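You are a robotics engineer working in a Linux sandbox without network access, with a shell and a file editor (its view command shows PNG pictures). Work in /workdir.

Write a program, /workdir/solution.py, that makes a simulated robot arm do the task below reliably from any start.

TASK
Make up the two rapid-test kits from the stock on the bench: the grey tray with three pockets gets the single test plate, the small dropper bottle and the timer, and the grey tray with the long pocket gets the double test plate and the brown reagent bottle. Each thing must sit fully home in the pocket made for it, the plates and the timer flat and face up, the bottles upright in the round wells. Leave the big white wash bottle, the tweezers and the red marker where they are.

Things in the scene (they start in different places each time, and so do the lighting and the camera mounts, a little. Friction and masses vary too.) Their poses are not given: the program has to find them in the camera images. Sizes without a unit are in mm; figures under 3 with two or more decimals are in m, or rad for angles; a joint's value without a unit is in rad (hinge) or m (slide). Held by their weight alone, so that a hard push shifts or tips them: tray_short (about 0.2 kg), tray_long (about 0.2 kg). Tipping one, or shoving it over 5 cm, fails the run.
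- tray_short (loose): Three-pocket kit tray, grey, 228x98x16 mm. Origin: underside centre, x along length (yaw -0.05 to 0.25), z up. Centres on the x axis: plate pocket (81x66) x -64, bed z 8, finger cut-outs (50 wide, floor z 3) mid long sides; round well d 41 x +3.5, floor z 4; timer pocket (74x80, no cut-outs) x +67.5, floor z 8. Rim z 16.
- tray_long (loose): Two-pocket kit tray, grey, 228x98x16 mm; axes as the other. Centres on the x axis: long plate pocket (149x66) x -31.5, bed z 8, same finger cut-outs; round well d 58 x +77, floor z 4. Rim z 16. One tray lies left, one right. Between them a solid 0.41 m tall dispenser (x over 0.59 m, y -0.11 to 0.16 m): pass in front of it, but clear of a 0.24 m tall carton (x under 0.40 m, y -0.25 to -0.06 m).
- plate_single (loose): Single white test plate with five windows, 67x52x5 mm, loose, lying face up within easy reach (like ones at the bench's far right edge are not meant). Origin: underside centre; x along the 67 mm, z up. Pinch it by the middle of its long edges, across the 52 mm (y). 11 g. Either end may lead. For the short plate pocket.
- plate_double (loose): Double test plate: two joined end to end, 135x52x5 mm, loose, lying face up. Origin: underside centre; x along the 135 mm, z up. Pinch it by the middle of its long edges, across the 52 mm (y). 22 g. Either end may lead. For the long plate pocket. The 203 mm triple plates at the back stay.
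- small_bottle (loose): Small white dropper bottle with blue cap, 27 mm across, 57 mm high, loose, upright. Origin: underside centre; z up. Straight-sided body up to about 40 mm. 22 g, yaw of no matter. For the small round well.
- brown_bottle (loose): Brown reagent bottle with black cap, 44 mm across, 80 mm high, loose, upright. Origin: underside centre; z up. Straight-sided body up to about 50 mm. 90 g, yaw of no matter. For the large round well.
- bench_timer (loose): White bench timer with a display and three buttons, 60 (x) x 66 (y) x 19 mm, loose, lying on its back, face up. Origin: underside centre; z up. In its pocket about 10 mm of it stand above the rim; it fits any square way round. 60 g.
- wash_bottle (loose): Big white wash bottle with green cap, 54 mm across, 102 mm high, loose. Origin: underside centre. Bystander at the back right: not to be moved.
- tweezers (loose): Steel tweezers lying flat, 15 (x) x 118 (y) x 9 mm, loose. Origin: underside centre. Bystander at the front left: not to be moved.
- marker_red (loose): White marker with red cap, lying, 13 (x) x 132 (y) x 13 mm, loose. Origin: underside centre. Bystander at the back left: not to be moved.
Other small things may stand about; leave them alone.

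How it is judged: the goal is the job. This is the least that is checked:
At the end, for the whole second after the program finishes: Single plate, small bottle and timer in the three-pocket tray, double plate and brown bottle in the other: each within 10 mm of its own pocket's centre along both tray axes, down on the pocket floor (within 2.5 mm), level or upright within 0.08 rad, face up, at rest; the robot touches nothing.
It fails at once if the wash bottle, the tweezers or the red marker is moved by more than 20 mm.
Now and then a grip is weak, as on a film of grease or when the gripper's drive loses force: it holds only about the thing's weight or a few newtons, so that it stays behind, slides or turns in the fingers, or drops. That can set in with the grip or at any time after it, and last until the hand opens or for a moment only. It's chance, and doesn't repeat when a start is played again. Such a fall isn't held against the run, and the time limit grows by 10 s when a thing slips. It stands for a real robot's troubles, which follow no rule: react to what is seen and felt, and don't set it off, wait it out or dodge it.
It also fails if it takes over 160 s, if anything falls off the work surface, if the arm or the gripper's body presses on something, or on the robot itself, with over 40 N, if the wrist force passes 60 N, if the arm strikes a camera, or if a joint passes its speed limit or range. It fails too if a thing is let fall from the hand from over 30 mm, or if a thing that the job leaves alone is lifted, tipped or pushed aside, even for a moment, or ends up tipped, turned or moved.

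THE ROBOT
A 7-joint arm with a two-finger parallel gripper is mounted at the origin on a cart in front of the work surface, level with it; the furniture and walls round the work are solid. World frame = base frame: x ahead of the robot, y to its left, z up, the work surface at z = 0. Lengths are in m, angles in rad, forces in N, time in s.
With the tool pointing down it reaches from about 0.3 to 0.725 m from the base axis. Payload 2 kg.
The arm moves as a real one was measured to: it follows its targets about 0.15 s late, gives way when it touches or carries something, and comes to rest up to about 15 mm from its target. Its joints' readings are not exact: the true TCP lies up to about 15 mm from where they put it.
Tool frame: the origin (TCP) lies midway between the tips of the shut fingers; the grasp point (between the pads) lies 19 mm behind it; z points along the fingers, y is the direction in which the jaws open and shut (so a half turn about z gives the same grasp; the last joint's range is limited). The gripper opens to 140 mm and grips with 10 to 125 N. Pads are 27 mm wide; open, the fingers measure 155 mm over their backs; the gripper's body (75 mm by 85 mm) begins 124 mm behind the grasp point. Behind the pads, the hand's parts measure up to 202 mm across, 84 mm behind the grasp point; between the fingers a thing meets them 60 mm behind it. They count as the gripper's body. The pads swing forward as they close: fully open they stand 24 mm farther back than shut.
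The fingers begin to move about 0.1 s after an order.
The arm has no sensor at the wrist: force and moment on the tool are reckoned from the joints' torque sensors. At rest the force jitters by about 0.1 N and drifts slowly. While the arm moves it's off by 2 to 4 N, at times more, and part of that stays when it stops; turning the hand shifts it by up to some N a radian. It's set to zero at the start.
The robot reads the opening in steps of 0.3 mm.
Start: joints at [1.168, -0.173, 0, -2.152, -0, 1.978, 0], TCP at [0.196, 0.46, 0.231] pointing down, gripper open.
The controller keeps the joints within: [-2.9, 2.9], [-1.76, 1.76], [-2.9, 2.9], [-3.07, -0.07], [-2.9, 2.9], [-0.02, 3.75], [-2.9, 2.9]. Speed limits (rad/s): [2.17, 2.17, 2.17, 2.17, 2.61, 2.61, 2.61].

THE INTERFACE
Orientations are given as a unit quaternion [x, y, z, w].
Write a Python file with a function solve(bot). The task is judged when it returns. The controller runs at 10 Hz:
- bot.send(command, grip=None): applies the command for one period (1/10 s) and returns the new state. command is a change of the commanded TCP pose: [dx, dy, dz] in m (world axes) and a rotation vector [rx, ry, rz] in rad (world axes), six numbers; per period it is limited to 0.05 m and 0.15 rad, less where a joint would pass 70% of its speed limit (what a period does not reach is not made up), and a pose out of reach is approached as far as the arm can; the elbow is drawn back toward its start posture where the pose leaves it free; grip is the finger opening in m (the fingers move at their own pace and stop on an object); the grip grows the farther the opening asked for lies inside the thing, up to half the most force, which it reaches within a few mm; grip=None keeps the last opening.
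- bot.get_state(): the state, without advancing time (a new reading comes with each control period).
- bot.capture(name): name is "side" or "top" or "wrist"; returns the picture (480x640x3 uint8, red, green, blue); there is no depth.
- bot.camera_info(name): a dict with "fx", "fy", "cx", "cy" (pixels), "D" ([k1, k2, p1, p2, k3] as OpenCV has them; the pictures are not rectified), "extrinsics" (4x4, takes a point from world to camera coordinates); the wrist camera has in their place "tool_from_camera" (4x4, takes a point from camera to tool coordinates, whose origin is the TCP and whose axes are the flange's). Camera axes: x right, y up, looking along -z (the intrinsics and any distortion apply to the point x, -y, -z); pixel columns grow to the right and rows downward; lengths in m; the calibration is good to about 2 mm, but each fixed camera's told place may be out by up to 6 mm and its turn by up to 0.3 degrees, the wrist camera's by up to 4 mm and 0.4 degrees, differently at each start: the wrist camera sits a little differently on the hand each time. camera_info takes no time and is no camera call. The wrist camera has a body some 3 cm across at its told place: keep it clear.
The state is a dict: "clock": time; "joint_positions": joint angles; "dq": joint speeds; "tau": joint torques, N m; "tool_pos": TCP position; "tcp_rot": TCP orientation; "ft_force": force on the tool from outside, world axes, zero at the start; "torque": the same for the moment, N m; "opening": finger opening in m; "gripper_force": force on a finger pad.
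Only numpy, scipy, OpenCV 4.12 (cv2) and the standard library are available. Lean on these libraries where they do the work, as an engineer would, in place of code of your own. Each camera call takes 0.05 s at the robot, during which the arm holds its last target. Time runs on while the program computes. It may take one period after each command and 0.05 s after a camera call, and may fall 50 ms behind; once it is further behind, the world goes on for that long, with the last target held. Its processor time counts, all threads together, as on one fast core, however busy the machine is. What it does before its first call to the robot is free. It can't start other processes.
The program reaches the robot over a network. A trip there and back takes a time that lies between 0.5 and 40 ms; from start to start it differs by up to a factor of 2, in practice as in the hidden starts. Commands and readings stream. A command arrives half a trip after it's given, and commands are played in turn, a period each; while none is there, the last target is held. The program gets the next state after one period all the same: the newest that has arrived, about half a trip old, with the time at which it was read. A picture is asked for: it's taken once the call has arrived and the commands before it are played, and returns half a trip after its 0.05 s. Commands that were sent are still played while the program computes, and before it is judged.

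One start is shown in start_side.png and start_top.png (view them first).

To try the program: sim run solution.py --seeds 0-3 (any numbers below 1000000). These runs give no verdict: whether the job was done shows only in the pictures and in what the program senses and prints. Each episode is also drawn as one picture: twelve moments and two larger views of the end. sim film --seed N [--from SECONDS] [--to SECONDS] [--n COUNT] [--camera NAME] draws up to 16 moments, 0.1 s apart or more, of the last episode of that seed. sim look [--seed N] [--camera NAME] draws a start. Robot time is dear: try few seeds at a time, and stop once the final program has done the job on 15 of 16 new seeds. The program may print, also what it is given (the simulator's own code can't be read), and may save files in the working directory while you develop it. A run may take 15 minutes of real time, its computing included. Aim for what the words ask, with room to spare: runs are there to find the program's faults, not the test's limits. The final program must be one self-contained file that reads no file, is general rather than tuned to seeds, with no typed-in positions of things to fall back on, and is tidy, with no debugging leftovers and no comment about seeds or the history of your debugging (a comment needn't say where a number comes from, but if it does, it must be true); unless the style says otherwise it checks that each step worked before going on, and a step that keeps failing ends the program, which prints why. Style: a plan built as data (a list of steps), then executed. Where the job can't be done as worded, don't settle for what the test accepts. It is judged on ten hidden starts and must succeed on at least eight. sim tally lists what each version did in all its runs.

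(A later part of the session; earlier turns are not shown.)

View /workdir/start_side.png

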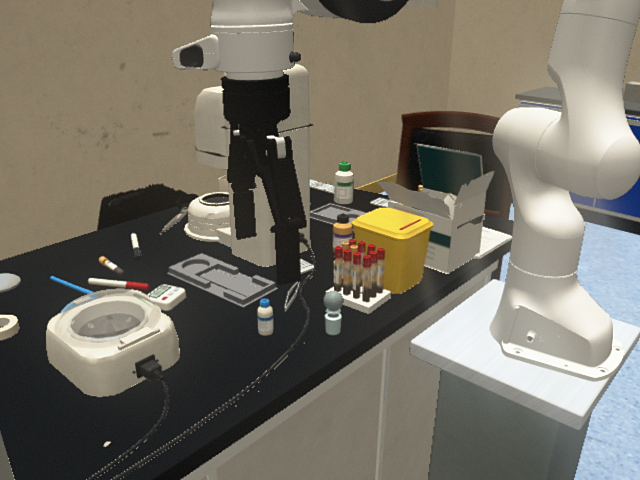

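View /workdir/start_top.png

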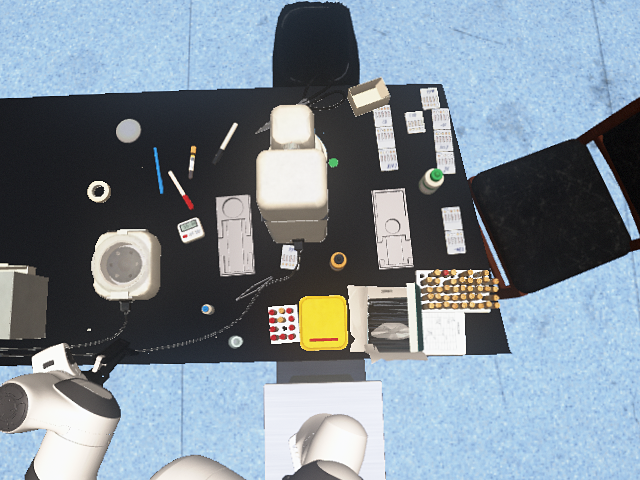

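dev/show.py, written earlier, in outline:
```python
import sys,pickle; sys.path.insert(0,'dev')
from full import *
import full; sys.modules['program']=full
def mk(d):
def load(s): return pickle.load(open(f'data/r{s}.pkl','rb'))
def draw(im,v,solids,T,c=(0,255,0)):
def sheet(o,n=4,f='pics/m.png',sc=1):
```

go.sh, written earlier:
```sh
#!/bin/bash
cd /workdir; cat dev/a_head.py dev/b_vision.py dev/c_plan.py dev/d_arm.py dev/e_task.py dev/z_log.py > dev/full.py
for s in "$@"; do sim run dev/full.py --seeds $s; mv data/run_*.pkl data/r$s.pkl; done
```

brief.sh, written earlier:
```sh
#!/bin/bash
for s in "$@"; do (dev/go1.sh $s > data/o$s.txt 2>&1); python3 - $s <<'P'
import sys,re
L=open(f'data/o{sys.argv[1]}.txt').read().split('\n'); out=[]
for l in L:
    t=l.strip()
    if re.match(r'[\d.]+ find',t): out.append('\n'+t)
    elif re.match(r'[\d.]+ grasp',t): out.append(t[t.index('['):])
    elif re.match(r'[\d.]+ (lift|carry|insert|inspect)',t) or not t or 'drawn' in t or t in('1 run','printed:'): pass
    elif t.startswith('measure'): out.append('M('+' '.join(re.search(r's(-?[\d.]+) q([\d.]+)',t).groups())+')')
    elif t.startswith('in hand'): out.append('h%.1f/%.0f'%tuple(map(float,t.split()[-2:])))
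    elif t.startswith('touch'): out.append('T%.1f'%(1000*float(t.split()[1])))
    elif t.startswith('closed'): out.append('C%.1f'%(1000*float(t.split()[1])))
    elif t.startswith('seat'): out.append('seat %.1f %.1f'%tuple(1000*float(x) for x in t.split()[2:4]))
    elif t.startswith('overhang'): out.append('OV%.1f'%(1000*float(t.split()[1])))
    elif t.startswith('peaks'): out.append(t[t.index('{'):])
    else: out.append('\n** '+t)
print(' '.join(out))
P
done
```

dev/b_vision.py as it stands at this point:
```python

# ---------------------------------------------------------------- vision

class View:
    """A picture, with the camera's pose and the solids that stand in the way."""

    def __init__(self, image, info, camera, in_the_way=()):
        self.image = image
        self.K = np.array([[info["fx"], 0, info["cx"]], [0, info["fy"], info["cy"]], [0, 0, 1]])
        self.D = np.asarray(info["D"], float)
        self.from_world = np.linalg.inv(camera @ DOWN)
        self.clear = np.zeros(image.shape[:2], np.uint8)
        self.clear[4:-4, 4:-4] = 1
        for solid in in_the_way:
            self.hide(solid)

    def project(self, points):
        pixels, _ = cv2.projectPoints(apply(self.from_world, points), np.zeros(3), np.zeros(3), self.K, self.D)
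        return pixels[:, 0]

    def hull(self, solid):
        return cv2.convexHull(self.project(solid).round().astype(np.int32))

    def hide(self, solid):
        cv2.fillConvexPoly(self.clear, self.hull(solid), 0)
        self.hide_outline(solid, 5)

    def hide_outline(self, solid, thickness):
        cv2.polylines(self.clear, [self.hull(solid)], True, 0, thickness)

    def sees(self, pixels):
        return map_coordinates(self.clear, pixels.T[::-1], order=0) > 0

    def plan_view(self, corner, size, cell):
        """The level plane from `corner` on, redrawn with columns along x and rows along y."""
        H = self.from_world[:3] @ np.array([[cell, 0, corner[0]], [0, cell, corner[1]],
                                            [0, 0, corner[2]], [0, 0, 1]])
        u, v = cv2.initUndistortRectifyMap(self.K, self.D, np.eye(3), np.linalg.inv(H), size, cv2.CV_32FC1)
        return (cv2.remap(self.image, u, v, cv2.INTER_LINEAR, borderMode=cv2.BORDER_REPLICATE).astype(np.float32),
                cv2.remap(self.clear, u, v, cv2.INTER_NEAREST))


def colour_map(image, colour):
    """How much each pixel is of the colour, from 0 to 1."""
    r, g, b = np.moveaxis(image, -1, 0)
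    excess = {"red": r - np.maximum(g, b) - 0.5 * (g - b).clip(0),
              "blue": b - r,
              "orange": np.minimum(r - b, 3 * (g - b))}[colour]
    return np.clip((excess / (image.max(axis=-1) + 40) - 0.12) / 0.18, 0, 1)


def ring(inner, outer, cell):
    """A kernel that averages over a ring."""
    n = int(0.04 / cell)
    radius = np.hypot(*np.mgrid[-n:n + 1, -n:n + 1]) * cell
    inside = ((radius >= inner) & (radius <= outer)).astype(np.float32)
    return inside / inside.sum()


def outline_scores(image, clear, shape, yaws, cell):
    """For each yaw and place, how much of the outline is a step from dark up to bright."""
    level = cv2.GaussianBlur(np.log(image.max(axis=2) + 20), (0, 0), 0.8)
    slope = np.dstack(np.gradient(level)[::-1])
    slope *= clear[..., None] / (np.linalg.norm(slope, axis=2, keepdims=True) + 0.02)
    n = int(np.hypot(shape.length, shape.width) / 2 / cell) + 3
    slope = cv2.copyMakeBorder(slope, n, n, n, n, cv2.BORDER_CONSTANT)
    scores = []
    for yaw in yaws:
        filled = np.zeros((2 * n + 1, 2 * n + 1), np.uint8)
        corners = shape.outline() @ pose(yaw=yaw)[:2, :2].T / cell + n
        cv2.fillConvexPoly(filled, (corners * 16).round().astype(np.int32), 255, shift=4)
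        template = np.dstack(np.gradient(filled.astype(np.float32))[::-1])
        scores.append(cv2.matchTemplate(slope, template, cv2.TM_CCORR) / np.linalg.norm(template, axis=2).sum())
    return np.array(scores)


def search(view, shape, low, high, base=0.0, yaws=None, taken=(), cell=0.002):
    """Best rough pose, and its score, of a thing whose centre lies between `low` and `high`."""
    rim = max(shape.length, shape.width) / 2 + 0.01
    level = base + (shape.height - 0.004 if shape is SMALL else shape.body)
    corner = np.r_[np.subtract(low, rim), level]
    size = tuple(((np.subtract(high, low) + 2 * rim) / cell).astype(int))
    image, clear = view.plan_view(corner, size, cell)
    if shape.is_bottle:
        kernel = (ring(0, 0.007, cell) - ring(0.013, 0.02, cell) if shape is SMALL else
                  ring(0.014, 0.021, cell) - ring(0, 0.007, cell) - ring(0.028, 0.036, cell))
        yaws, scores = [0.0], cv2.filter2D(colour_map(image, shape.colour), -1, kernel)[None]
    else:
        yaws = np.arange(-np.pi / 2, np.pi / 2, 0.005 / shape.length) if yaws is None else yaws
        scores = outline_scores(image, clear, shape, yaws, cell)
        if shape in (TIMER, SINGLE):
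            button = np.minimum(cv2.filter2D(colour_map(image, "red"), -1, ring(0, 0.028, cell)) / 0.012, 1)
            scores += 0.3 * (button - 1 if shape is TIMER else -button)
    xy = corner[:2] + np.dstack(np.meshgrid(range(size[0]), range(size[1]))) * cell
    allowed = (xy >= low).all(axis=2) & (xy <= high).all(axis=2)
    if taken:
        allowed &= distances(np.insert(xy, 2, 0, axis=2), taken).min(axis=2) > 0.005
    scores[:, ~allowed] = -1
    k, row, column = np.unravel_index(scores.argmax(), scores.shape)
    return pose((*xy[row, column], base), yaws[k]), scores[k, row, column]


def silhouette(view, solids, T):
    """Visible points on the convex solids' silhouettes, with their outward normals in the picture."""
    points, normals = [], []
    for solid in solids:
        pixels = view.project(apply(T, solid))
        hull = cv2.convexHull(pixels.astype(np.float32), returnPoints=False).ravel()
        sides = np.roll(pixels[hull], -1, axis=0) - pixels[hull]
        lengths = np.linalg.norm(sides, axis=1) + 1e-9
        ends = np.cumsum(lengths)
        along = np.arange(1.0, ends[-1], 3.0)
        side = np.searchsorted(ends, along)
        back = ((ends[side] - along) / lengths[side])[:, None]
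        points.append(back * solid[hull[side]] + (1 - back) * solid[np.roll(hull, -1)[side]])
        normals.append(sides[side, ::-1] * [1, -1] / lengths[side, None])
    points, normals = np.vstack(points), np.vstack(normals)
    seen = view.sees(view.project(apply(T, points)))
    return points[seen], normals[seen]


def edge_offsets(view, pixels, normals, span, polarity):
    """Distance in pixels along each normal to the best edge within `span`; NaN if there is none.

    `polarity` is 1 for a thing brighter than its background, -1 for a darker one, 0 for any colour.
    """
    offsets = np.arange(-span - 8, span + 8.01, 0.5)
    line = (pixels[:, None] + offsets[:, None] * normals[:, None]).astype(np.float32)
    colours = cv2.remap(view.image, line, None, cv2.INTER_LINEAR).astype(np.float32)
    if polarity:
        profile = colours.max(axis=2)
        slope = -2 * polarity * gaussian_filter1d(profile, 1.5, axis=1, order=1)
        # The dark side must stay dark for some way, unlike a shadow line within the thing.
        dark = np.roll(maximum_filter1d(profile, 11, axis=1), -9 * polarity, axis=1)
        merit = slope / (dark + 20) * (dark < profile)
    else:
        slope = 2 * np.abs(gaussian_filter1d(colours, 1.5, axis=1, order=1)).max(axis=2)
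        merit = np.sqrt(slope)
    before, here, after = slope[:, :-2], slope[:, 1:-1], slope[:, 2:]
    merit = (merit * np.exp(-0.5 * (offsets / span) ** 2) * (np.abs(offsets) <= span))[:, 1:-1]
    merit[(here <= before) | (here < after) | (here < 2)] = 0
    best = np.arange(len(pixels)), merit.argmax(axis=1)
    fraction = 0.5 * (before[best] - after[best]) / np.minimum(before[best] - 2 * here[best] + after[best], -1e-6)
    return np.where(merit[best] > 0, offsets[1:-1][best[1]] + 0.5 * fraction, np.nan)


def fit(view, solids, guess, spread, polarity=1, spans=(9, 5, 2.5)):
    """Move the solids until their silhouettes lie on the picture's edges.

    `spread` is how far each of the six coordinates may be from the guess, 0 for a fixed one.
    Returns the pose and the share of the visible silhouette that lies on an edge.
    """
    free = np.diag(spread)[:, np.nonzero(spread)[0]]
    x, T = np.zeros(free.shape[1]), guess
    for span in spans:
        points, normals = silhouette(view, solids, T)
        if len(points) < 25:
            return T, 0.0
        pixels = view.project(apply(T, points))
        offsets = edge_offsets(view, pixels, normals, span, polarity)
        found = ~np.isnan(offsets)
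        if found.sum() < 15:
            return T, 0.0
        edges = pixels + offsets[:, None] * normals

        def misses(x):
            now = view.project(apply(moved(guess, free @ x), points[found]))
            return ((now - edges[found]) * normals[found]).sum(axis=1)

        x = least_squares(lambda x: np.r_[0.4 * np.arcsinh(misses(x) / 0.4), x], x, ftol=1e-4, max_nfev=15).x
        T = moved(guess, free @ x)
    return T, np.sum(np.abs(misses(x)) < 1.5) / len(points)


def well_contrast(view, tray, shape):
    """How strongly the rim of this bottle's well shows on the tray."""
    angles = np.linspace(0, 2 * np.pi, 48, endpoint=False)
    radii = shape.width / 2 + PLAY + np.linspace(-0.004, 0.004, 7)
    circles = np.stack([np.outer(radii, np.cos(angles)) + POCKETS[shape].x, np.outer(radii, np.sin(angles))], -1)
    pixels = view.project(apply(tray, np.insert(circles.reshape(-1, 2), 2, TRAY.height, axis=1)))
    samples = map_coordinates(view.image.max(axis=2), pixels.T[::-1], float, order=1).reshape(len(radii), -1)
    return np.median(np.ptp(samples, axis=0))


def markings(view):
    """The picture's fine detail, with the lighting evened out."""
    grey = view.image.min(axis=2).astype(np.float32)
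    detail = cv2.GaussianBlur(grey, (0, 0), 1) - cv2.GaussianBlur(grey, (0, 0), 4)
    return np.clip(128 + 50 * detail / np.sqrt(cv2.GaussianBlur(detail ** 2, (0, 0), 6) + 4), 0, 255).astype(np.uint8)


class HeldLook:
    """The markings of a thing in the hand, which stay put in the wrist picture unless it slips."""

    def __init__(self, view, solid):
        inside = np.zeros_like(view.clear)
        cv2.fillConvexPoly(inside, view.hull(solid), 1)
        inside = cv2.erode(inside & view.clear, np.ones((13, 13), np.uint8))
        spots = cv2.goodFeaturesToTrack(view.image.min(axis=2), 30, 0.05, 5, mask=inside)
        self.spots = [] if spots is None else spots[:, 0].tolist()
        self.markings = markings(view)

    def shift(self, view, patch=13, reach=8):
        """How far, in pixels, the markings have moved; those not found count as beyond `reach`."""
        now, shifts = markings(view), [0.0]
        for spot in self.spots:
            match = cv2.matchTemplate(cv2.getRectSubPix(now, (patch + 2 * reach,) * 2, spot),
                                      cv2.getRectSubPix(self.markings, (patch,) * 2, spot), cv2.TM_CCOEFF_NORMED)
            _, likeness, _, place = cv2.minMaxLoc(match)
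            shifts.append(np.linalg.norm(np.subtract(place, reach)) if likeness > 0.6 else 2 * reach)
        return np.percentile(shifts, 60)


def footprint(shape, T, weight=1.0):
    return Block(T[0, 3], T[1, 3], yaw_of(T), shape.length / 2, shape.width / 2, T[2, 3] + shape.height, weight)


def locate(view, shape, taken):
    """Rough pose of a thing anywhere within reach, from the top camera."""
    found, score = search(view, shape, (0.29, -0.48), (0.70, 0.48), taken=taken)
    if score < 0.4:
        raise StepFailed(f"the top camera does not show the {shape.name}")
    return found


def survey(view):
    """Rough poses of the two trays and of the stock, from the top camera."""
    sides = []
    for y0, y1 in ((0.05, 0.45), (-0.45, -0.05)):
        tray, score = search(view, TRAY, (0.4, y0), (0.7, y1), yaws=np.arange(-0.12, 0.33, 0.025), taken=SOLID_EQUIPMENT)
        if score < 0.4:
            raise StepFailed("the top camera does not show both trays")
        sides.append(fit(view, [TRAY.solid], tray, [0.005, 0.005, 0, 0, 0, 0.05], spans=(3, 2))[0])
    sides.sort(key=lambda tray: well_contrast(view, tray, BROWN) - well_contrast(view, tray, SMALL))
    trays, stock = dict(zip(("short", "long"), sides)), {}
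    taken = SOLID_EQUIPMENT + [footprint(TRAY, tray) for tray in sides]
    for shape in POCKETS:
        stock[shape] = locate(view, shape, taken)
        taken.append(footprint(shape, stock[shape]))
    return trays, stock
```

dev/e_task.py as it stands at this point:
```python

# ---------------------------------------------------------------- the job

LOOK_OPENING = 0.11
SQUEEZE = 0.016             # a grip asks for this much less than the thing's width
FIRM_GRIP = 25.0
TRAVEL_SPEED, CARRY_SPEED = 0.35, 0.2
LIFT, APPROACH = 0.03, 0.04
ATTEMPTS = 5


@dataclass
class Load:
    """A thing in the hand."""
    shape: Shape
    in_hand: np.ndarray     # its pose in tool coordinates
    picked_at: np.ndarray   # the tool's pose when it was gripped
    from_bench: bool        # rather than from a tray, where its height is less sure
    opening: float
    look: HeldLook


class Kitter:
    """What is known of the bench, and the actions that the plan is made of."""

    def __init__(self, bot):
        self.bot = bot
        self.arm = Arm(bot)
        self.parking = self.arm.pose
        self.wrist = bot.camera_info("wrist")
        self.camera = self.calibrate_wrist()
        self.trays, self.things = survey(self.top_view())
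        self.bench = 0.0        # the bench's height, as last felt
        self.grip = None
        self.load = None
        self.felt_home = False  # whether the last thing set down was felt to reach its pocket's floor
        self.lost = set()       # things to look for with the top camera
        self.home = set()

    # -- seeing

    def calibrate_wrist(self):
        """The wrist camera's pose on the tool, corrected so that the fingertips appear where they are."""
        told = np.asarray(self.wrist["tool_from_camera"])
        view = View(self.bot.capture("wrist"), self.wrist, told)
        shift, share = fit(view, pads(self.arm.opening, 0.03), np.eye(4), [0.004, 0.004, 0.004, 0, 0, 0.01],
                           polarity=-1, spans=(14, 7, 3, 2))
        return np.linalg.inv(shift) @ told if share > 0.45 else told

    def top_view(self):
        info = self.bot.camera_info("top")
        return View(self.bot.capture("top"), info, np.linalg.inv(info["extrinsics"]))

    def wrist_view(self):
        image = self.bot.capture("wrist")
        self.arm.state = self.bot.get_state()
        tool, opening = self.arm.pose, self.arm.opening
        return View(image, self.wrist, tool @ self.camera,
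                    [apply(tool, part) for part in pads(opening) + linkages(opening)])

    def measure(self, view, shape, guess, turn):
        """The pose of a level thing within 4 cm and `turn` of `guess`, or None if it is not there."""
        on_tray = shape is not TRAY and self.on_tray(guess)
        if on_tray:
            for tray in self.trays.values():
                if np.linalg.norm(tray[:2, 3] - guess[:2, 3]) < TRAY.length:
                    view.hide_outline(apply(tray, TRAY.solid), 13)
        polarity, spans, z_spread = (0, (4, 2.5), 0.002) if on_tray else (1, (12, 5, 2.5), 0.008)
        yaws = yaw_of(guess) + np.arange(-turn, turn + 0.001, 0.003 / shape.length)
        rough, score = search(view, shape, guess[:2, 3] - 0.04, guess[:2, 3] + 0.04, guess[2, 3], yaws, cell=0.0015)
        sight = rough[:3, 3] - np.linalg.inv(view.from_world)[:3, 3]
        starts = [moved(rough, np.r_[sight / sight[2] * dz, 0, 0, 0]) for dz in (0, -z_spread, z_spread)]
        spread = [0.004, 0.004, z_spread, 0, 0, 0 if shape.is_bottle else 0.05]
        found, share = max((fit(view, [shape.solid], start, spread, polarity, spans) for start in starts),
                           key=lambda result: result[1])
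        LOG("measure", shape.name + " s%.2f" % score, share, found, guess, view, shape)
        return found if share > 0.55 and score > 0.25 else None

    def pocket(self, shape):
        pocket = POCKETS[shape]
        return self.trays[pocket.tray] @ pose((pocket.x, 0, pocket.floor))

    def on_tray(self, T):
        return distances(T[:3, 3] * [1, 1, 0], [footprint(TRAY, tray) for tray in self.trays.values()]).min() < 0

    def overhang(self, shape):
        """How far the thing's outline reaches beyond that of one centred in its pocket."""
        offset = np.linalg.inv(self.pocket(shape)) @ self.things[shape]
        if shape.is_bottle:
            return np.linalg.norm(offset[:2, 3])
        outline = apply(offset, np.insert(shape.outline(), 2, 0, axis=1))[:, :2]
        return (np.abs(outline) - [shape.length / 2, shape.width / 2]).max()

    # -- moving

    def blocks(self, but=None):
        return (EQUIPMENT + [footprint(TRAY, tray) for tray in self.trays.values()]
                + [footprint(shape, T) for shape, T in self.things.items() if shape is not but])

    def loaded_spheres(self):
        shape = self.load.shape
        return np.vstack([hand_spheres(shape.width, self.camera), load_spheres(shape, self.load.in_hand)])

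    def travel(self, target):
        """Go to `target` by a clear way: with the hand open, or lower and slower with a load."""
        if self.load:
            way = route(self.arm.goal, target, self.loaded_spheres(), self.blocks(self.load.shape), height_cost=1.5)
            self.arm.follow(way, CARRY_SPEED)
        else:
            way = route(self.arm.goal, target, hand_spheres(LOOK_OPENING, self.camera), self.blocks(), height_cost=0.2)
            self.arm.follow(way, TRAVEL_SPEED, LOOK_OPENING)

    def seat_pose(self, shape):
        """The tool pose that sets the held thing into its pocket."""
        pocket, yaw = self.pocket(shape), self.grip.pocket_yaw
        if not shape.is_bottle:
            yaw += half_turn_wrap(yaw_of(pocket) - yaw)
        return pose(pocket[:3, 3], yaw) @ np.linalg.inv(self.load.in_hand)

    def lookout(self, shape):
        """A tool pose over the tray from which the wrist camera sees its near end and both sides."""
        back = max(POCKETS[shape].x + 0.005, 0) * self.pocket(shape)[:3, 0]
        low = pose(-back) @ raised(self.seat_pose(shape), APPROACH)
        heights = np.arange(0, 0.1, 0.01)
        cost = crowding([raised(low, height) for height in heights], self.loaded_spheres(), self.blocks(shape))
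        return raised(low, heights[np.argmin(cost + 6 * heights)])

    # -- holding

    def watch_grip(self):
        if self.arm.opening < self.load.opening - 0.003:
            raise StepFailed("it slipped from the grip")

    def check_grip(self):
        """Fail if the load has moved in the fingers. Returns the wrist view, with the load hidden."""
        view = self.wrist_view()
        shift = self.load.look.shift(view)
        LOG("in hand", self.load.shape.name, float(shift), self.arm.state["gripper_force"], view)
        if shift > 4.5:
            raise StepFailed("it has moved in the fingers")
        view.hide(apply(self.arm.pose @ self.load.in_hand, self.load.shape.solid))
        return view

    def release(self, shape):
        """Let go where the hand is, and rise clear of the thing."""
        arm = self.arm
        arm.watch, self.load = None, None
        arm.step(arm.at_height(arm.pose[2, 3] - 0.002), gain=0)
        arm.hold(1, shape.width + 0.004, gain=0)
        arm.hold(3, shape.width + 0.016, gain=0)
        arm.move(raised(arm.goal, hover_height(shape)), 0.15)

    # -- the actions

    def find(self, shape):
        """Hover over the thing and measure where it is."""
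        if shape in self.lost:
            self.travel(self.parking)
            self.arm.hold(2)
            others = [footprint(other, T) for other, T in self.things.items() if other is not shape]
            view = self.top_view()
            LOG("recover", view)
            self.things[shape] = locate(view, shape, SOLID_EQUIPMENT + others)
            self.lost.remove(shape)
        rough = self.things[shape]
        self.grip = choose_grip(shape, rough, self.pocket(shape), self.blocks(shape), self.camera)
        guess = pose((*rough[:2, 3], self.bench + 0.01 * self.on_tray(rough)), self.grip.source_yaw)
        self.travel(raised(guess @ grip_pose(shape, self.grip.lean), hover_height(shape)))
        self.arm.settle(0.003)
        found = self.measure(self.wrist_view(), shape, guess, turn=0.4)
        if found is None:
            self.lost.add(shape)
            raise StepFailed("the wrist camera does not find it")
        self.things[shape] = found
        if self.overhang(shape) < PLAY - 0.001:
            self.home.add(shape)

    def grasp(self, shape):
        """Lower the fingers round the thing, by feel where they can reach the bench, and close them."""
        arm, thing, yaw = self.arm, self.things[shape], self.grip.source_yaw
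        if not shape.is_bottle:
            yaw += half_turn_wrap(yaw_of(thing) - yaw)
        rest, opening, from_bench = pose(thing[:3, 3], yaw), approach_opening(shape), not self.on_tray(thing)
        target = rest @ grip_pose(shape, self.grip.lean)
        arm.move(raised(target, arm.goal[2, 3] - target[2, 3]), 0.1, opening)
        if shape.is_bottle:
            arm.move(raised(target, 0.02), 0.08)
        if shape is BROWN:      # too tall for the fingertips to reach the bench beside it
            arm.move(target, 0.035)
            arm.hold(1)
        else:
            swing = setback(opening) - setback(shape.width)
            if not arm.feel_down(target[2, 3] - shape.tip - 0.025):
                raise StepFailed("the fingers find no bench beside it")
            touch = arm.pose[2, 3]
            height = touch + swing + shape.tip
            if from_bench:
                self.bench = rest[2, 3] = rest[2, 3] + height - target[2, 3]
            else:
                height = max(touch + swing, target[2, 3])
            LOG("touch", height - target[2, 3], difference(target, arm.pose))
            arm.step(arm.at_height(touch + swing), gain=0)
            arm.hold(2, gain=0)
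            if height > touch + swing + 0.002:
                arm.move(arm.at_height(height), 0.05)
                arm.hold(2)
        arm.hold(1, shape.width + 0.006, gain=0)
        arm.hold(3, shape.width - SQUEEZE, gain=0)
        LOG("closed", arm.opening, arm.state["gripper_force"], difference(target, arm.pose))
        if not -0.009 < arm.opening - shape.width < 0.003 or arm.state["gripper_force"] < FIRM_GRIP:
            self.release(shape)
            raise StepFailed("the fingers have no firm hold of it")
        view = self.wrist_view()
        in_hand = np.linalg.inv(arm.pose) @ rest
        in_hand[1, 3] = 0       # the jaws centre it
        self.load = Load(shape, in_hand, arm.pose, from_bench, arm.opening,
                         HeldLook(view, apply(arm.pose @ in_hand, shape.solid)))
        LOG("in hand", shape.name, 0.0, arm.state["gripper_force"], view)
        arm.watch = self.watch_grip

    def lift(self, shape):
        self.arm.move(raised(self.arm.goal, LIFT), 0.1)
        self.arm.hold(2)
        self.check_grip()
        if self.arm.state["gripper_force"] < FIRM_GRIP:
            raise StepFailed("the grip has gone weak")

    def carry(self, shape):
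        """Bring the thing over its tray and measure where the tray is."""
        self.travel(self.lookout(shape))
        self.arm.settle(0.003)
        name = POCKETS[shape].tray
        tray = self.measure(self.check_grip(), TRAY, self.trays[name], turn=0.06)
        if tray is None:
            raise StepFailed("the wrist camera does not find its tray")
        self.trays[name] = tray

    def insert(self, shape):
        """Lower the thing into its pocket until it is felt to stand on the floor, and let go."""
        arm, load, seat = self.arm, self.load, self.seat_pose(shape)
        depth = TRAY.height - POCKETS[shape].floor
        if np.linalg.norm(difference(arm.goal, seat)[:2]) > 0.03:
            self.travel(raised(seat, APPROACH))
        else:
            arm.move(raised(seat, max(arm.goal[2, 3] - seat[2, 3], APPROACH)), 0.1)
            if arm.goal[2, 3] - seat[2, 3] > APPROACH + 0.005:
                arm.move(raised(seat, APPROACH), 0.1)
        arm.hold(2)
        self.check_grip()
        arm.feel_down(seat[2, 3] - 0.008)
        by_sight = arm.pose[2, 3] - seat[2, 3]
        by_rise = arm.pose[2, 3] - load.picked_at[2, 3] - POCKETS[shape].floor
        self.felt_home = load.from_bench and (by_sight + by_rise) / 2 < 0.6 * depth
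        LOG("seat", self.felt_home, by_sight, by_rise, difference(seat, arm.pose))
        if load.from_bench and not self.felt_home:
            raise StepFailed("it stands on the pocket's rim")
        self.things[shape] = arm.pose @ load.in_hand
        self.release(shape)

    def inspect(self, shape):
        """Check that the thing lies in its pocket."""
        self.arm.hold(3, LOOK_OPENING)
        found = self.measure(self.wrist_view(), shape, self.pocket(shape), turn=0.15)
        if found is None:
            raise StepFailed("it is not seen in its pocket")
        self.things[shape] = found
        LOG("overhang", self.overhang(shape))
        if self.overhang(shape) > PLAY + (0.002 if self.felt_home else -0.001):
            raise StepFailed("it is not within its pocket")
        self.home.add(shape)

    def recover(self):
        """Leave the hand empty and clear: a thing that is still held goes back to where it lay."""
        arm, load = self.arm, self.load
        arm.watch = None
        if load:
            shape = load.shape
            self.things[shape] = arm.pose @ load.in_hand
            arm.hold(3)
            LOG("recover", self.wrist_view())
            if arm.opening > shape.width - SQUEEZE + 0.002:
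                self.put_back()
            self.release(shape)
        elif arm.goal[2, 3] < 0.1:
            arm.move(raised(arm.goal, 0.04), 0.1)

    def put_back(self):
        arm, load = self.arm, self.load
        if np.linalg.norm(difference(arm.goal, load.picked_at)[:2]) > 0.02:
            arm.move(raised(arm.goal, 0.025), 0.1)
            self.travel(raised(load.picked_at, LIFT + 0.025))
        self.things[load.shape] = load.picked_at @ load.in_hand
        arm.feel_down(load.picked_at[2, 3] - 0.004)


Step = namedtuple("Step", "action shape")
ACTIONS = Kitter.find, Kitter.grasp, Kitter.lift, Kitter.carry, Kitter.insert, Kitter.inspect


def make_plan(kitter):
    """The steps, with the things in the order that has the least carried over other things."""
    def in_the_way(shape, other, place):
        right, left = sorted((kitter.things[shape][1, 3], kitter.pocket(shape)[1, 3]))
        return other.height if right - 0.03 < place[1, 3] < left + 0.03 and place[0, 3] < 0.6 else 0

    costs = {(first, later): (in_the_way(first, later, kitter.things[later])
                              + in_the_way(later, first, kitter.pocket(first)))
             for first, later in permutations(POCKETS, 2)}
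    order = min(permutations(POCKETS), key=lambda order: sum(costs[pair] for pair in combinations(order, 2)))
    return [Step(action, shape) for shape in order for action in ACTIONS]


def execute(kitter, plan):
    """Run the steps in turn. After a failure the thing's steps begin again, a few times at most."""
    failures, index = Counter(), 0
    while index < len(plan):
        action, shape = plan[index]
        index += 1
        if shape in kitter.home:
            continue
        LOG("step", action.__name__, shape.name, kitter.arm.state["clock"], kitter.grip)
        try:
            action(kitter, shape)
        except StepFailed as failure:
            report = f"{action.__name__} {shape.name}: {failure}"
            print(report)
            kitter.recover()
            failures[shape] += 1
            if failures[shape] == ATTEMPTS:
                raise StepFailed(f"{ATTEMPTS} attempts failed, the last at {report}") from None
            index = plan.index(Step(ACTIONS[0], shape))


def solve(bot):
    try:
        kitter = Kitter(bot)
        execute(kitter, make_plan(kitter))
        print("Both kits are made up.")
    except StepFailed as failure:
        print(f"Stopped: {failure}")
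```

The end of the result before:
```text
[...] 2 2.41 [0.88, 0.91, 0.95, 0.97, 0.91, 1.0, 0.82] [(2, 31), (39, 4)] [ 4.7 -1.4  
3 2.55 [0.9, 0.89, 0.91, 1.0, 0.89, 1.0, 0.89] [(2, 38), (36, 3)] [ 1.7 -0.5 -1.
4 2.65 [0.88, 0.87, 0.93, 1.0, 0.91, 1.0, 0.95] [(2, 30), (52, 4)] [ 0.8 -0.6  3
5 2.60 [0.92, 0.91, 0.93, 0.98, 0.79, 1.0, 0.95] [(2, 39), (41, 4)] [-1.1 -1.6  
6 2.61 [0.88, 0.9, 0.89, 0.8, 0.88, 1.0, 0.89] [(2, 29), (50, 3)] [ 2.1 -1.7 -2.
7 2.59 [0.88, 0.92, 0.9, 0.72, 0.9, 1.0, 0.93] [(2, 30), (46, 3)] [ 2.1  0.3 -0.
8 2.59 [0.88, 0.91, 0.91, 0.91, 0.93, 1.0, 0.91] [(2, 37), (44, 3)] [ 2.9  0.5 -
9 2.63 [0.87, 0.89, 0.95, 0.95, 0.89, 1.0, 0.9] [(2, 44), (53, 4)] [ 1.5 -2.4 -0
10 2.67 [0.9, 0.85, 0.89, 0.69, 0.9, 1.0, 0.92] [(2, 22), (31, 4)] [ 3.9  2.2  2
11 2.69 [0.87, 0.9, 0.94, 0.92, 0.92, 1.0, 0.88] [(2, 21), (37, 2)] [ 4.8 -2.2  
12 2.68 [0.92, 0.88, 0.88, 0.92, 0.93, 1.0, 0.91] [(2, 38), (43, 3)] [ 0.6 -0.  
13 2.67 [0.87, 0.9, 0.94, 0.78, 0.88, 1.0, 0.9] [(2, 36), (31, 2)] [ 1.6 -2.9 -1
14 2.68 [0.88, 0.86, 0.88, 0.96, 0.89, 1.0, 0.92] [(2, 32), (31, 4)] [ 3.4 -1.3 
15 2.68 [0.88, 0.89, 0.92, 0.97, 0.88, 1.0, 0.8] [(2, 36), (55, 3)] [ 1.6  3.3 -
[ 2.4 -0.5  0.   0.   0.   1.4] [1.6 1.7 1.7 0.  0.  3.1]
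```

```bash
cd /workdir; dev/brief.sh 7 9 10 11
```

```text

** seed 7: ran (87.63 s, 5.05 s of it while the program computed) {'wrist_N': 15.31, 'joint_speed': 0.47} 
0.0 find timer M(0.84 0.94) [0.01, 0.12, 0.02] T-2.6 C58.7 h0.0/64 h0.0/64 h0.0/64 M(0.53 0.93) h0.0/64 seat 2.0 0.9 M(0.80 0.85) OV2.2 
19.5 find small bottle M(1.00 0.94) [-0.6, 0.12, 0.0] T-2.7 C22.4 h0.0/62 h0.0/62 h0.0/62 M(0.52 0.87) h0.0/62 seat 1.1 0.3 M(1.00 0.95) OV0.8 
34.9 find single plate M(0.91 1.00) [-0.0, -0.06, 0.02] T-1.1 C47.9 h0.0/64 h0.0/62 h0.0/62 M(0.36 1.00) h0.0/62 seat 2.4 1.0 M(0.67 1.00) OV1.5 
51.4 find brown bottle M(0.78 0.97) [-0.15, -0.06, 0.0] C40.1 h0.0/63 h0.0/63 h0.0/63 M(0.43 0.89) h0.0/63 seat 3.3 0.4 M(0.82 0.59) OV6.1 
66.9 find double plate M(0.90 0.99) [0.17, 0.12, 0.19] T-0.7 C47.6 h0.0/64 h0.0/64 h0.0/64 M(0.44 0.93) h0.0/64 seat 2.8 -0.3 M(0.69 0.98) OV3.6 
** Both kits are made up.

** seed 9: ran (88.81 s, 4.99 s of it while the program computed) {'wrist_N': 16.63, 'joint_speed': 0.57} 
0.0 find brown bottle M(0.66 0.76) [-0.3, 0.12, 0.0] C39.6 h0.0/63 h0.0/63 h0.0/63 M(0.47 0.91) h0.0/63 seat 6.3 1.8 M(0.70 0.78) OV2.0 
18.3 find timer M(0.86 1.00) [0.35, 0.18, 0.18] T-1.7 C58.2 h0.0/64 h0.0/64 h0.0/64 M(0.52 0.93) h0.0/64 seat 2.7 1.6 M(0.64 0.96) OV1.3 
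35.4 find double plate M(0.93 0.99) [-0.02, 0.18, 0.22] T-0.2 C47.4 h0.0/64 h0.0/63 h0.0/63 M(0.47 0.94) h0.0/63 seat 2.2 -0.4 M(0.54 0.91) OV3.8 
52.4 find single plate M(0.88 1.00) [-0.15, -0.06, 0.18] T0.0 C47.9 h0.0/63 h0.0/63 h0.0/63 M(0.36 1.00) h0.0/63 seat 1.2 0.7 M(0.44 1.00) OV4.2 
66.3 find small bottle M(1.00 0.98) [0.0, 0.12, 0.15] T-6.0 C22.9 h0.0/63 h0.0/63 h0.0/63 M(0.49 0.95) h0.0/63 seat -0.6 -2.0 M(1.00 0.84) OV2.2 
** Both kits are made up.

** seed 10: ran (81.23 s, 4.85 s of it while the program computed) {'wrist_N': 16.65, 'joint_speed': 0.4} 
0.0 find timer M(0.88 1.00) [0.18, -0.06, -0.01] T-0.3 C59.2 h0.0/63 h0.0/63 h0.0/63 M(0.54 1.00) h0.0/63 seat 1.9 0.4 M(0.75 0.88) OV1.2 
21.6 find brown bottle M(0.67 0.86) [0.0, 0.12, -0.15] C40.1 h0.0/63 h0.0/62 h0.0/62 M(0.49 0.89) h0.0/62 seat 8.1 -0.1 M(0.69 0.78) OV3.8 
37.7 find double plate M(0.89 0.99) [0.24, 0.12, 0.2] T-0.6 C47.6 h0.0/64 h0.0/64 h0.0/64 M(0.46 0.93) h0.0/64 seat 2.0 -0.6 M(0.76 0.97) OV3.5 
50.6 find single plate M(0.91 1.00) [0.07, 0.12, -0.0] T-1.6 C47.9 h0.0/64 h0.0/62 h0.0/62 M(0.41 0.99) h0.0/62 seat 0.7 1.0 M(0.78 1.00) OV2.2 
64.5 find small bottle M(1.00 0.91) [0.0, 0.18, -0.15] T-5.2 C22.9 h0.0/62 h0.0/62 h0.0/62 M(0.52 0.94) h0.0/62 seat 0.7 0.7 M(1.00 0.91) OV3.0 
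** Both kits are made up.

** seed 11: ran (95.39 s, 4.68 s of it while the program computed) {'wrist_N': 25.18, 'joint_speed': 0.63} 
0.0 find timer M(0.90 1.00) [0.1, -0.06, -0.04] T-0.1 C59.2 h0.0/63 h0.0/63 h0.0/63 M(0.50 1.00) h0.0/63 seat 2.7 0.1 M(0.85 0.96) OV1.7 
21.1 find brown bottle M(0.61 0.77) [0.0, 0.12, 0.15] C40.1 h0.0/62 h0.0/62 h0.2/62 M(0.53 0.88) h0.2/62 seat 9.2 1.4 M(0.63 0.88) OV1.0 
37.5 find double plate M(0.93 0.99) [-0.02, -0.06, -0.01] T0.2 C47.6 h0.0/64 h0.0/64 h0.0/64 M(0.43 1.00) h0.0/64 seat 2.5 -1.3 M(0.84 0.99) OV2.4 
50.6 find single plate M(0.88 0.90) [0.07, 0.12, -0.04] T-1.9 C47.9 h0.0/63 h8.0/62 
** lift single plate: it has moved in the fingers 
** recover 
60.6 find single plate M(0.85 0.90) [0.11, 0.12, -0.04] T-1.2 C47.6 h0.0/64 h6.7/64 
** lift single plate: it has moved in the fingers 
** recover 
69.4 find single plate M(0.88 0.89) [0.12, 0.12, -0.04] T-1.1 C47.6 h0.0/63 h8.5/63 
** lift single plate: it has moved in the fingers 
** recover 
77.4 find single plate M(0.85 0.94) [0.1, 0.12, -0.04] T-1.2 C47.6 h0.0/62 h8.0/62 
** lift single plate: it has moved in the fingers 
** recover 
86.1 find single plate M(0.85 0.96) [0.12, 0.12, -0.04] T-1.0 C47.9 h0.0/62 h9.4/62 
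** lift single plate: it has moved in the fingers 
** recover 
** Stopped: 5 attempts failed, the last at lift single plate: it has moved in the fingers
```

```bash
cd /workdir; cat > dev/t8.py <<'E'
import sys; sys.path.insert(0,'dev')
from show import *
from dataclasses import replace
np.set_printoptions(precision=1,suppress=True,linewidth=200)
o=[];obs=[]
for s in (4,5,6,7,9,10,11):
  for tag,t,a in load(s)[0]:
    if tag=='measure' and a[5]=='brown bottle' and a[3][2,3]<0.0085 :
        v=mk(a[4]); obs.append((v,a[2])); T=a[2]; c=v.project(apply(T,[[0,0,.04]]))[0].astype(int)
        im=cv2.resize(v.image[c[1]-80:c[1]+80,c[0]-80:c[0]+80,::-1],None,fx=3,fy=3,interpolation=cv2.INTER_CUBIC)
        p,n=silhouette(v,[BROWN.solid],T)
        for q in (v.project(apply(T,p))-c+80+.5)*3-.5: cv2.circle(im,tuple(q.round().astype(int)),1,(0,255,0),-1)
        o.append(im); print(s,T[:3,3]*1000); break
for tag,t,a in load(11)[0]:
    if tag=='in hand' and 53<t<58: o.append(cv2.resize(mk(a[3]).image[170:410,240:480,::-1],None,fx=2,fy=2))
sheet(o,3)
for sec in [((0,.001),(.003,0),(.059,0)),((0,0),(.059,0)),((0,0),(.061,0)),((0,0),(.057,0),(.064,.004)),((0,0),(.059,0),(.079,.008)),((0,0),(.057,0),(.080,.008)),((0,.001),(.003,0),(.057,0),(.080,.0085))]:
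    sh=replace(BROWN,sections=sec); r=[]
    for v,T in obs:
        sight=T[:3,3]-np.linalg.inv(v.from_world)[:3,3]; T=moved(T,np.r_[sight/sight[2]*(.006-T[2,3]),0,0,0])
        F,q=fit(v,[sh.solid],T,[.004,.004,.008,0,0,0],1,(12,5,2.5)); r.append((F[2,3]*1000,q*100))
    print(sec,*np.array(r).T)
E
python3 dev/t8.py
```

View /workdir/pics/m.png

```text
4 [503.4  85.3   5.9]
5 [506.6 -51.7   8. ]
6 [576.5 361.1  12.2]
7 [580.2 362.6   8.2]
9 [503.1  84.7   9.9]
10 [595.2 359.4  13. ]
11 [370.1 323.3  11.8]
((0, 0.001), (0.003, 0), (0.059, 0)) [ 6.3  8.  12.   8.8 10.1 13.5 10.8] [80.6 77.2 77.3 95.5 76.8 85.1 75.5]
((0, 0), (0.059, 0)) [ 3.9  5.6  9.7  6.8  8.9 11.8 11.9] [77.4 79.3 74.2 96.6 78.1 87.2 70.5]
((0, 0), (0.061, 0)) [0.5 2.1 5.5 3.7 5.8 8.4 9.1] [71.  78.3 72.4 95.5 79.2 87.2 68.4]
((0, 0), (0.057, 0), (0.064, 0.004)) [ 7.4  9.3 13.3  9.9 11.7 15.  14.5] [81.7 79.3 77.3 96.6 76.8 85.1 71.6]
((0, 0), (0.059, 0), (0.079, 0.008)) [ 3.7  5.7  8.2  6.8  8.9 13.   6.6] [72.6 84.8 86.9 96.6 77.3 99.  81.1]
((0, 0), (0.057, 0), (0.08, 0.008)) [ 6.7  7.5  9.   9.7 11.8 13.3  7. ] [76.  79.3 83.8 96.6 75.5 99.  82.3]
((0, 0.001), (0.003, 0), (0.057, 0), (0.08, 0.0085)) [ 9.  11.  12.6 11.9 12.7 16.4 11. ] [78.9 80.4 87.9 92.1 72.2 96.9 84.4]
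```

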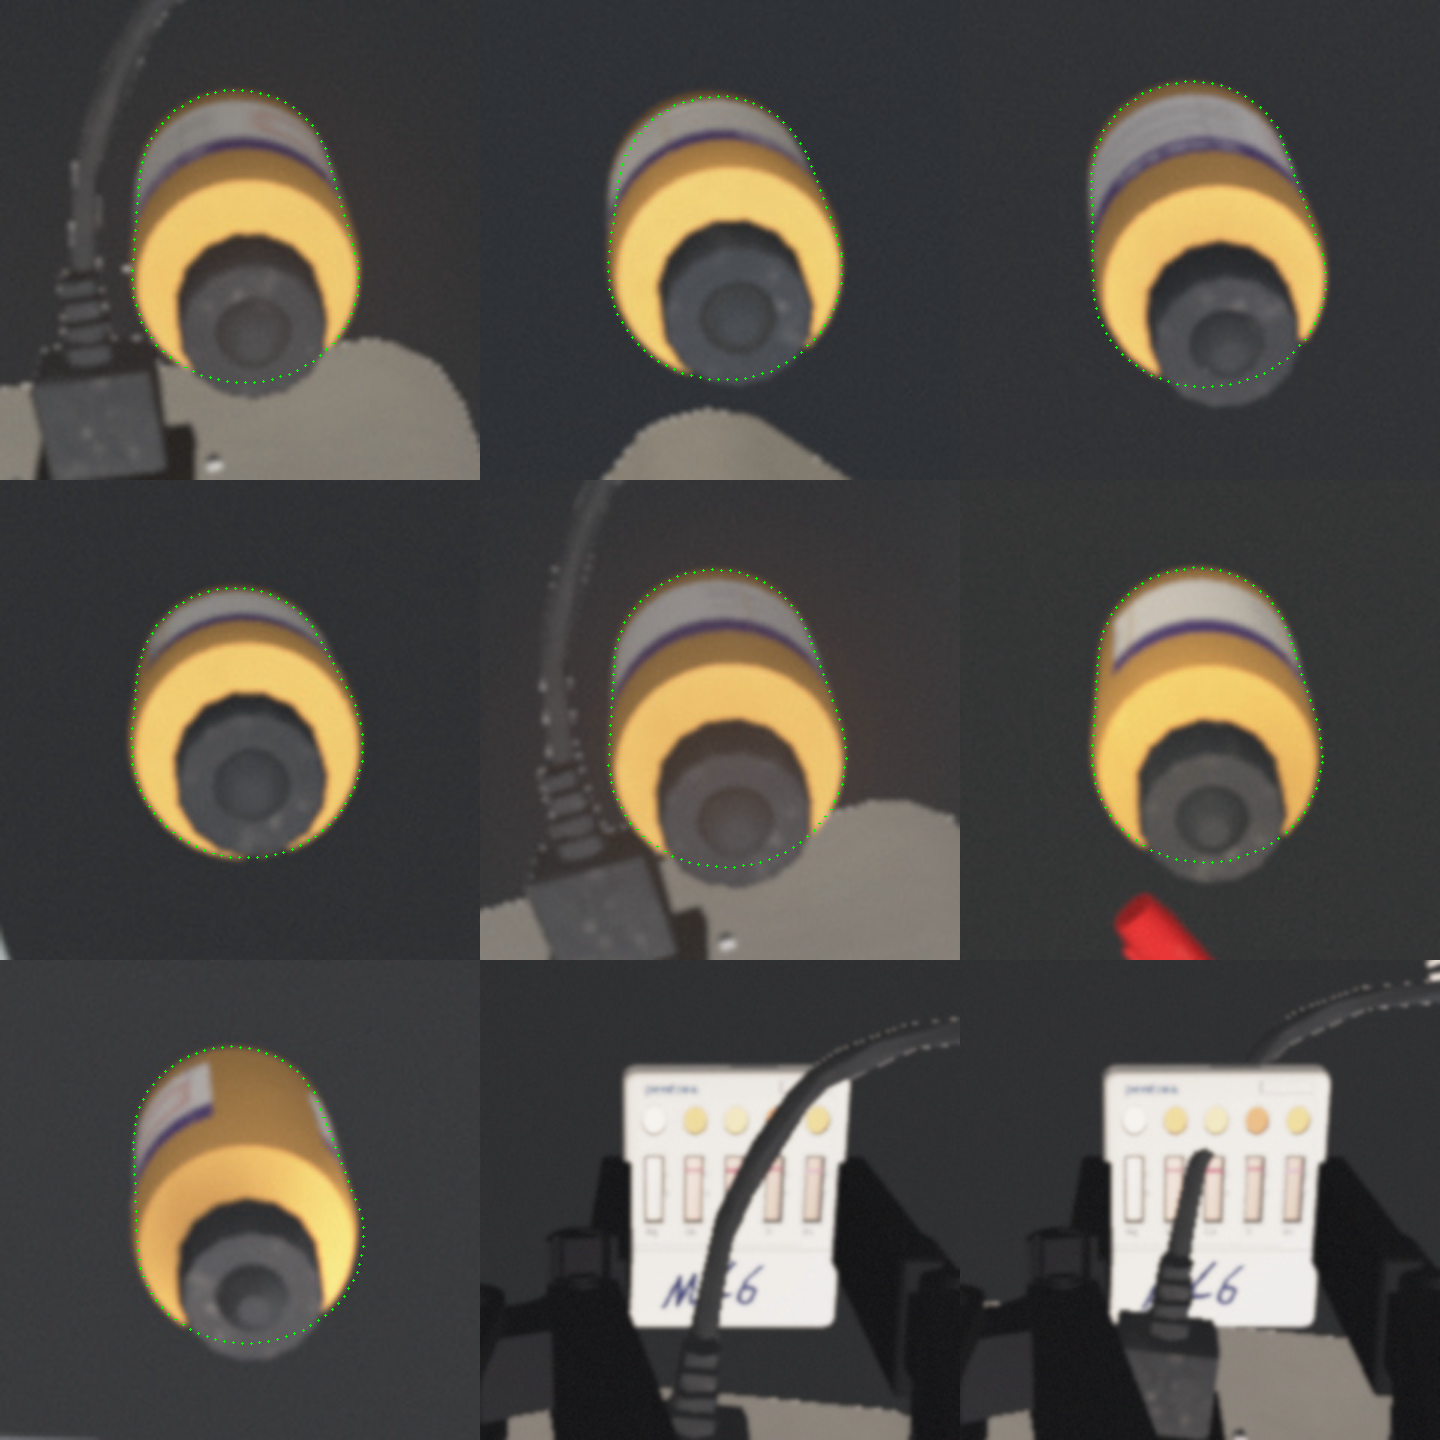

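```bash
cd /workdir; python3 - <<'E'
s=open('dev/a_head.py').read()
s=s.replace("((0, 0.001), (0.003, 0), (0.059, 0))","((0, 0), (0.060, 0), (0.079, 0.008))")
open('dev/a_head.py','w').write(s)
s=open('dev/b_vision.py').read()
a=s.index('class HeldLook'); b=s.index("def footprint(")
s=s[:a]+'''class HeldLook:
    """The markings of a thing in the hand, which stay put in the wrist picture unless it slips."""
    PATCH, REACH = 13, 8

    def __init__(self, view, shape, T):
        self.shape = shape
        inside = np.zeros_like(view.clear)
        cv2.fillConvexPoly(inside, view.hull(apply(T, shape.solid)), 1)
        inside = cv2.erode(inside & view.clear, np.ones((self.PATCH, self.PATCH), np.uint8))
        spots = cv2.goodFeaturesToTrack(view.image.min(axis=2), 30, 0.03, 5, mask=inside & self.uncovered(view))
        self.spots = [] if spots is None else spots[:, 0].astype(int).tolist()
        self.markings = markings(view)

    def uncovered(self, view):
        """Where no dark cord hangs in front of a white, flat thing."""
        if self.shape.is_bottle:
            return np.ones_like(view.clear)
        bright = cv2.morphologyEx((view.image.max(axis=2) > 130).astype(np.uint8), cv2.MORPH_CLOSE, np.ones((6, 6)))
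        return cv2.erode(bright, np.ones((self.PATCH + 4, self.PATCH + 4)))

    def shift(self, view):
        """How far, in pixels, the markings have moved; infinite if most of them are gone."""
        now, uncovered, shifts = markings(view), self.uncovered(view), []
        for spot in self.spots:
            if uncovered[spot[1], spot[0]]:
                match = cv2.matchTemplate(cv2.getRectSubPix(now, (self.PATCH + 2 * self.REACH,) * 2, spot),
                                          cv2.getRectSubPix(self.markings, (self.PATCH,) * 2, spot),
                                          cv2.TM_CCOEFF_NORMED)
                _, likeness, _, place = cv2.minMaxLoc(match)
                shifts.append(np.linalg.norm(np.subtract(place, self.REACH)) if likeness > 0.6 else np.inf)
        if len(shifts) < 0.2 * len(self.spots):
            return np.inf
        return np.median(shifts) if shifts else 0.0


'''+s[b:]
open('dev/b_vision.py','w').write(s)
s=open('dev/e_task.py').read()
s=s.replace('''from_bench, arm.opening,
                         HeldLook(view, apply(arm.pose @ in_hand, shape.solid)))''','''from_bench, arm.opening, HeldLook(view, shape, arm.pose @ in_hand))''')
s=s.replace("(by_sight + by_rise) / 2 <","0.25 * by_sight + 0.75 * by_rise <")
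open('dev/e_task.py','w').write(s)
E
dev/go.sh; cat > dev/t9.py <<'E'
import sys; sys.path.insert(0,'dev')
from show import *
for s in sys.argv[1:]:
  L,S=load(s); out=[]
  for tag,t,a in L:
    if tag=='measure' and a[5]!='tray': T=a[2]; new=True
    if tag=='in hand':
        v=mk(a[3]); sh=SH[a[0]]
        if new:
            look=HeldLook(v,sh,T); new=False
            im=np.roll(v.image,(6,1),(0,1)); w=mk(a[3]); w.image=im; w2=mk(a[3]); w2.image=np.roll(v.image,(15,1),(0,1))
            out.append('| %s n%d [%.0f %.0f]'%(sh.name[:3],len(look.spots),look.shift(w),look.shift(w2)))
        else: out.append('%.1f'%look.shift(v))
  print(s,*out)
E
python3 dev/t9.py 4 5 6 7 9 10 11
cat > dev/y_fault.py <<'E'

# fault injection (development only): {shape name: (step name, periods into the step, extra opening, duration)}
FAULTS = {}
_step=Arm.step; _F={'n':0,'step':None,'left':0}
_LOG=LOG
def LOG(tag,*a):
    if tag=='step': _F['step']=(a[0],a[1]); _F['n']=0
    _LOG(tag,*a)
def _faulty(self,goal,grip=None,gain=GAIN):
    _F['n']+=1
    f=FAULTS.get(_F['step'][1]) if _F['step'] else None
    if f and f[0]==_F['step'][0] and _F['n']==f[1]:
        w=[s.width for s in POCKETS if s.name==_F['step'][1]][0]
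        _F.update(left=f[3]+1,w=w,x=f[2]); del FAULTS[_F['step'][1]]; print('INJECT at',self.pose[:3,3].round(3))
    if _F['left'] and grip is None:
        _F['left']-=1; grip=_F['w']+(_F['x'] if _F['left'] else -SQUEEZE)
    _step(self,goal,grip,gain)
Arm.step=_faulty
E
cat > dev/go1.sh <<'E'
#!/bin/bash
cd /workdir; cat dev/a_head.py dev/b_vision.py dev/c_plan.py dev/d_arm.py dev/e_task.py dev/z_log.py > dev/full.py; cp dev/full.py dev/cur.py
if [ -n "$F" ]; then cat dev/y_fault.py >> dev/cur.py; echo "FAULTS.update($F)" >> dev/cur.py; fi
for s in "$@"; do sim run dev/cur.py --seeds $s; mv data/run_*.pkl data/r$s.pkl; done
E
F="{'timer':('lift',1,.003,5),'single plate':('carry',8,.003,2),'small bottle':('carry',7,.003,3)}" dev/brief.sh 11
```

```text
4 | bro n30 [6 8] 0.0 0.0 0.0 | dou n30 [6 inf] 0.0 0.0 0.0 | dou n30 [6 inf] 0.0 0.0 0.0 | tim n30 [6 8] 0.0 0.0 0.0 | sma n9 [6 4] 2.2 2.2 2.2 | sin n30 [6 inf] 0.0 0.0 0.0
5 | bro n30 [6 8] 0.0 2.1 2.2 | tim n24 [6 inf] 0.0 0.0 0.0 | dou n30 [6 inf] 0.0 0.0 0.0 | sma n15 [6 8] 0.0 1.0 1.0 | sin n30 [6 inf] 0.0 0.0 0.0
6 | tim n30 [6 8] 0.0 0.0 0.0 | bro n25 [6 9] 0.0 0.0 0.0 | dou n30 [6 inf] 0.0 0.0 0.0 | sma n6 [6 5] 2.2 2.2 2.2 | sin n30 [6 inf] 0.0 0.0 0.0
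7 | tim n20 [6 11] 0.0 0.0 0.0 | sma n10 [6 6] 0.0 0.0 0.0 | sin n30 [6 inf] 0.0 0.0 0.0 | bro n30 [6 8] 0.0 0.0 0.0 | dou n30 [6 inf] 0.0 0.0 0.0
9 | bro n30 [6 9] 0.0 0.0 0.0 | tim n28 [6 inf] 0.0 0.0 0.0 | dou n30 [6 inf] 0.0 0.0 0.0 | sin n30 [6 inf] 0.0 0.0 0.0 | sma n9 [6 6] 0.0 0.0 0.0
10 | tim n30 [6 inf] 0.0 0.0 0.0 | bro n30 [6 8] 0.0 0.0 0.0 | dou n30 [6 inf] 0.0 0.0 0.0 | sin n30 [6 inf] 0.0 0.0 0.0 | sma n6 [6 2] 0.0 0.0 0.0
11 | tim n30 [6 inf] 0.0 0.0 0.0 | bro n16 [6 inf] 0.0 0.0 0.0 | dou n30 [6 inf] 0.0 0.0 0.0 | sin n26 [6 inf] 0.0 | sin n28 [6 inf] 0.0 | sin n27 [6 inf] 0.0 | sin n30 [6 inf] 0.0 | sin n30 [6 inf] 0.0

** seed 11: ran (123.82 s, 4.99 s of it while the program computed) {'wrist_N': 14.2, 'joint_speed': 0.39} 
0.0 find timer M(0.90 1.00) [0.1, -0.06, -0.04] T-0.1 C59.2 h0.0/63 
** INJECT at [ 0.5 -0.1  0. ] 
** lift timer: it slipped from the grip 
** recover 
14.1 find timer M(0.90 0.99) [0.15, -0.06, -0.04] T0.1 C59.2 h0.0/63 h0.0/63 h0.0/63 M(0.49 1.00) h0.0/63 seat 2.3 0.2 M(0.84 0.96) OV1.7 
29.1 find brown bottle M(0.60 0.88) [0.0, 0.12, 0.15] C40.3 h0.0/63 hinf/6 
** lift brown bottle: it has moved in the fingers 
** recover 
40.5 find brown bottle M(0.63 0.86) [0.0, 0.12, 0.15] C40.6 h0.0/62 h0.0/61 h1.0/61 M(0.52 0.90) h1.0/61 seat 1.2 1.5 M(0.63 0.99) OV1.4 
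55.8 find double plate M(0.93 0.99) [-0.02, -0.06, -0.01] T0.2 C47.6 h0.0/64 h0.0/64 h0.0/64 M(0.43 1.00) h0.0/64 seat 2.4 -1.3 M(0.83 0.99) OV2.4 
68.9 find single plate M(0.88 0.89) [0.07, 0.12, -0.04] T-2.1 C47.9 h0.0/63 h0.0/62 
** INJECT at [0.5 0.1 0. ] 
** carry single plate: it slipped from the grip 
** recover 
78.7 find single plate M(0.87 0.91) [-0.19, 0.12, -0.04] T-0.2 C47.6 h0.0/63 h0.0/62 h0.0/62 M(0.42 0.99) h0.0/62 seat 0.9 0.3 M(0.84 1.00) OV0.7 
90.8 find small bottle M(1.00 1.00) [0.0, 0.18, 0.0] T-3.2 C22.9 h0.0/63 h0.0/63 
** INJECT at [0.6 0.3 0.1] 
** carry small bottle: it slipped from the grip 
** recover 
102.1 find small bottle M(1.00 0.31) 
** find small bottle: the wrist camera does not find it 
103.3 find small bottle 
** recover M(1.00 0.38) 
** find small bottle: the wrist camera does not find it 
109.6 find small bottle 
** recover M(1.00 0.40) 
** find small bottle: the wrist camera does not find it 
115.9 find small bottle 
** recover M(1.00 0.32) 
** find small bottle: the wrist camera does not find it 
** Stopped: 5 attempts failed, the last at find small bottle: the wrist camera does not find it
```

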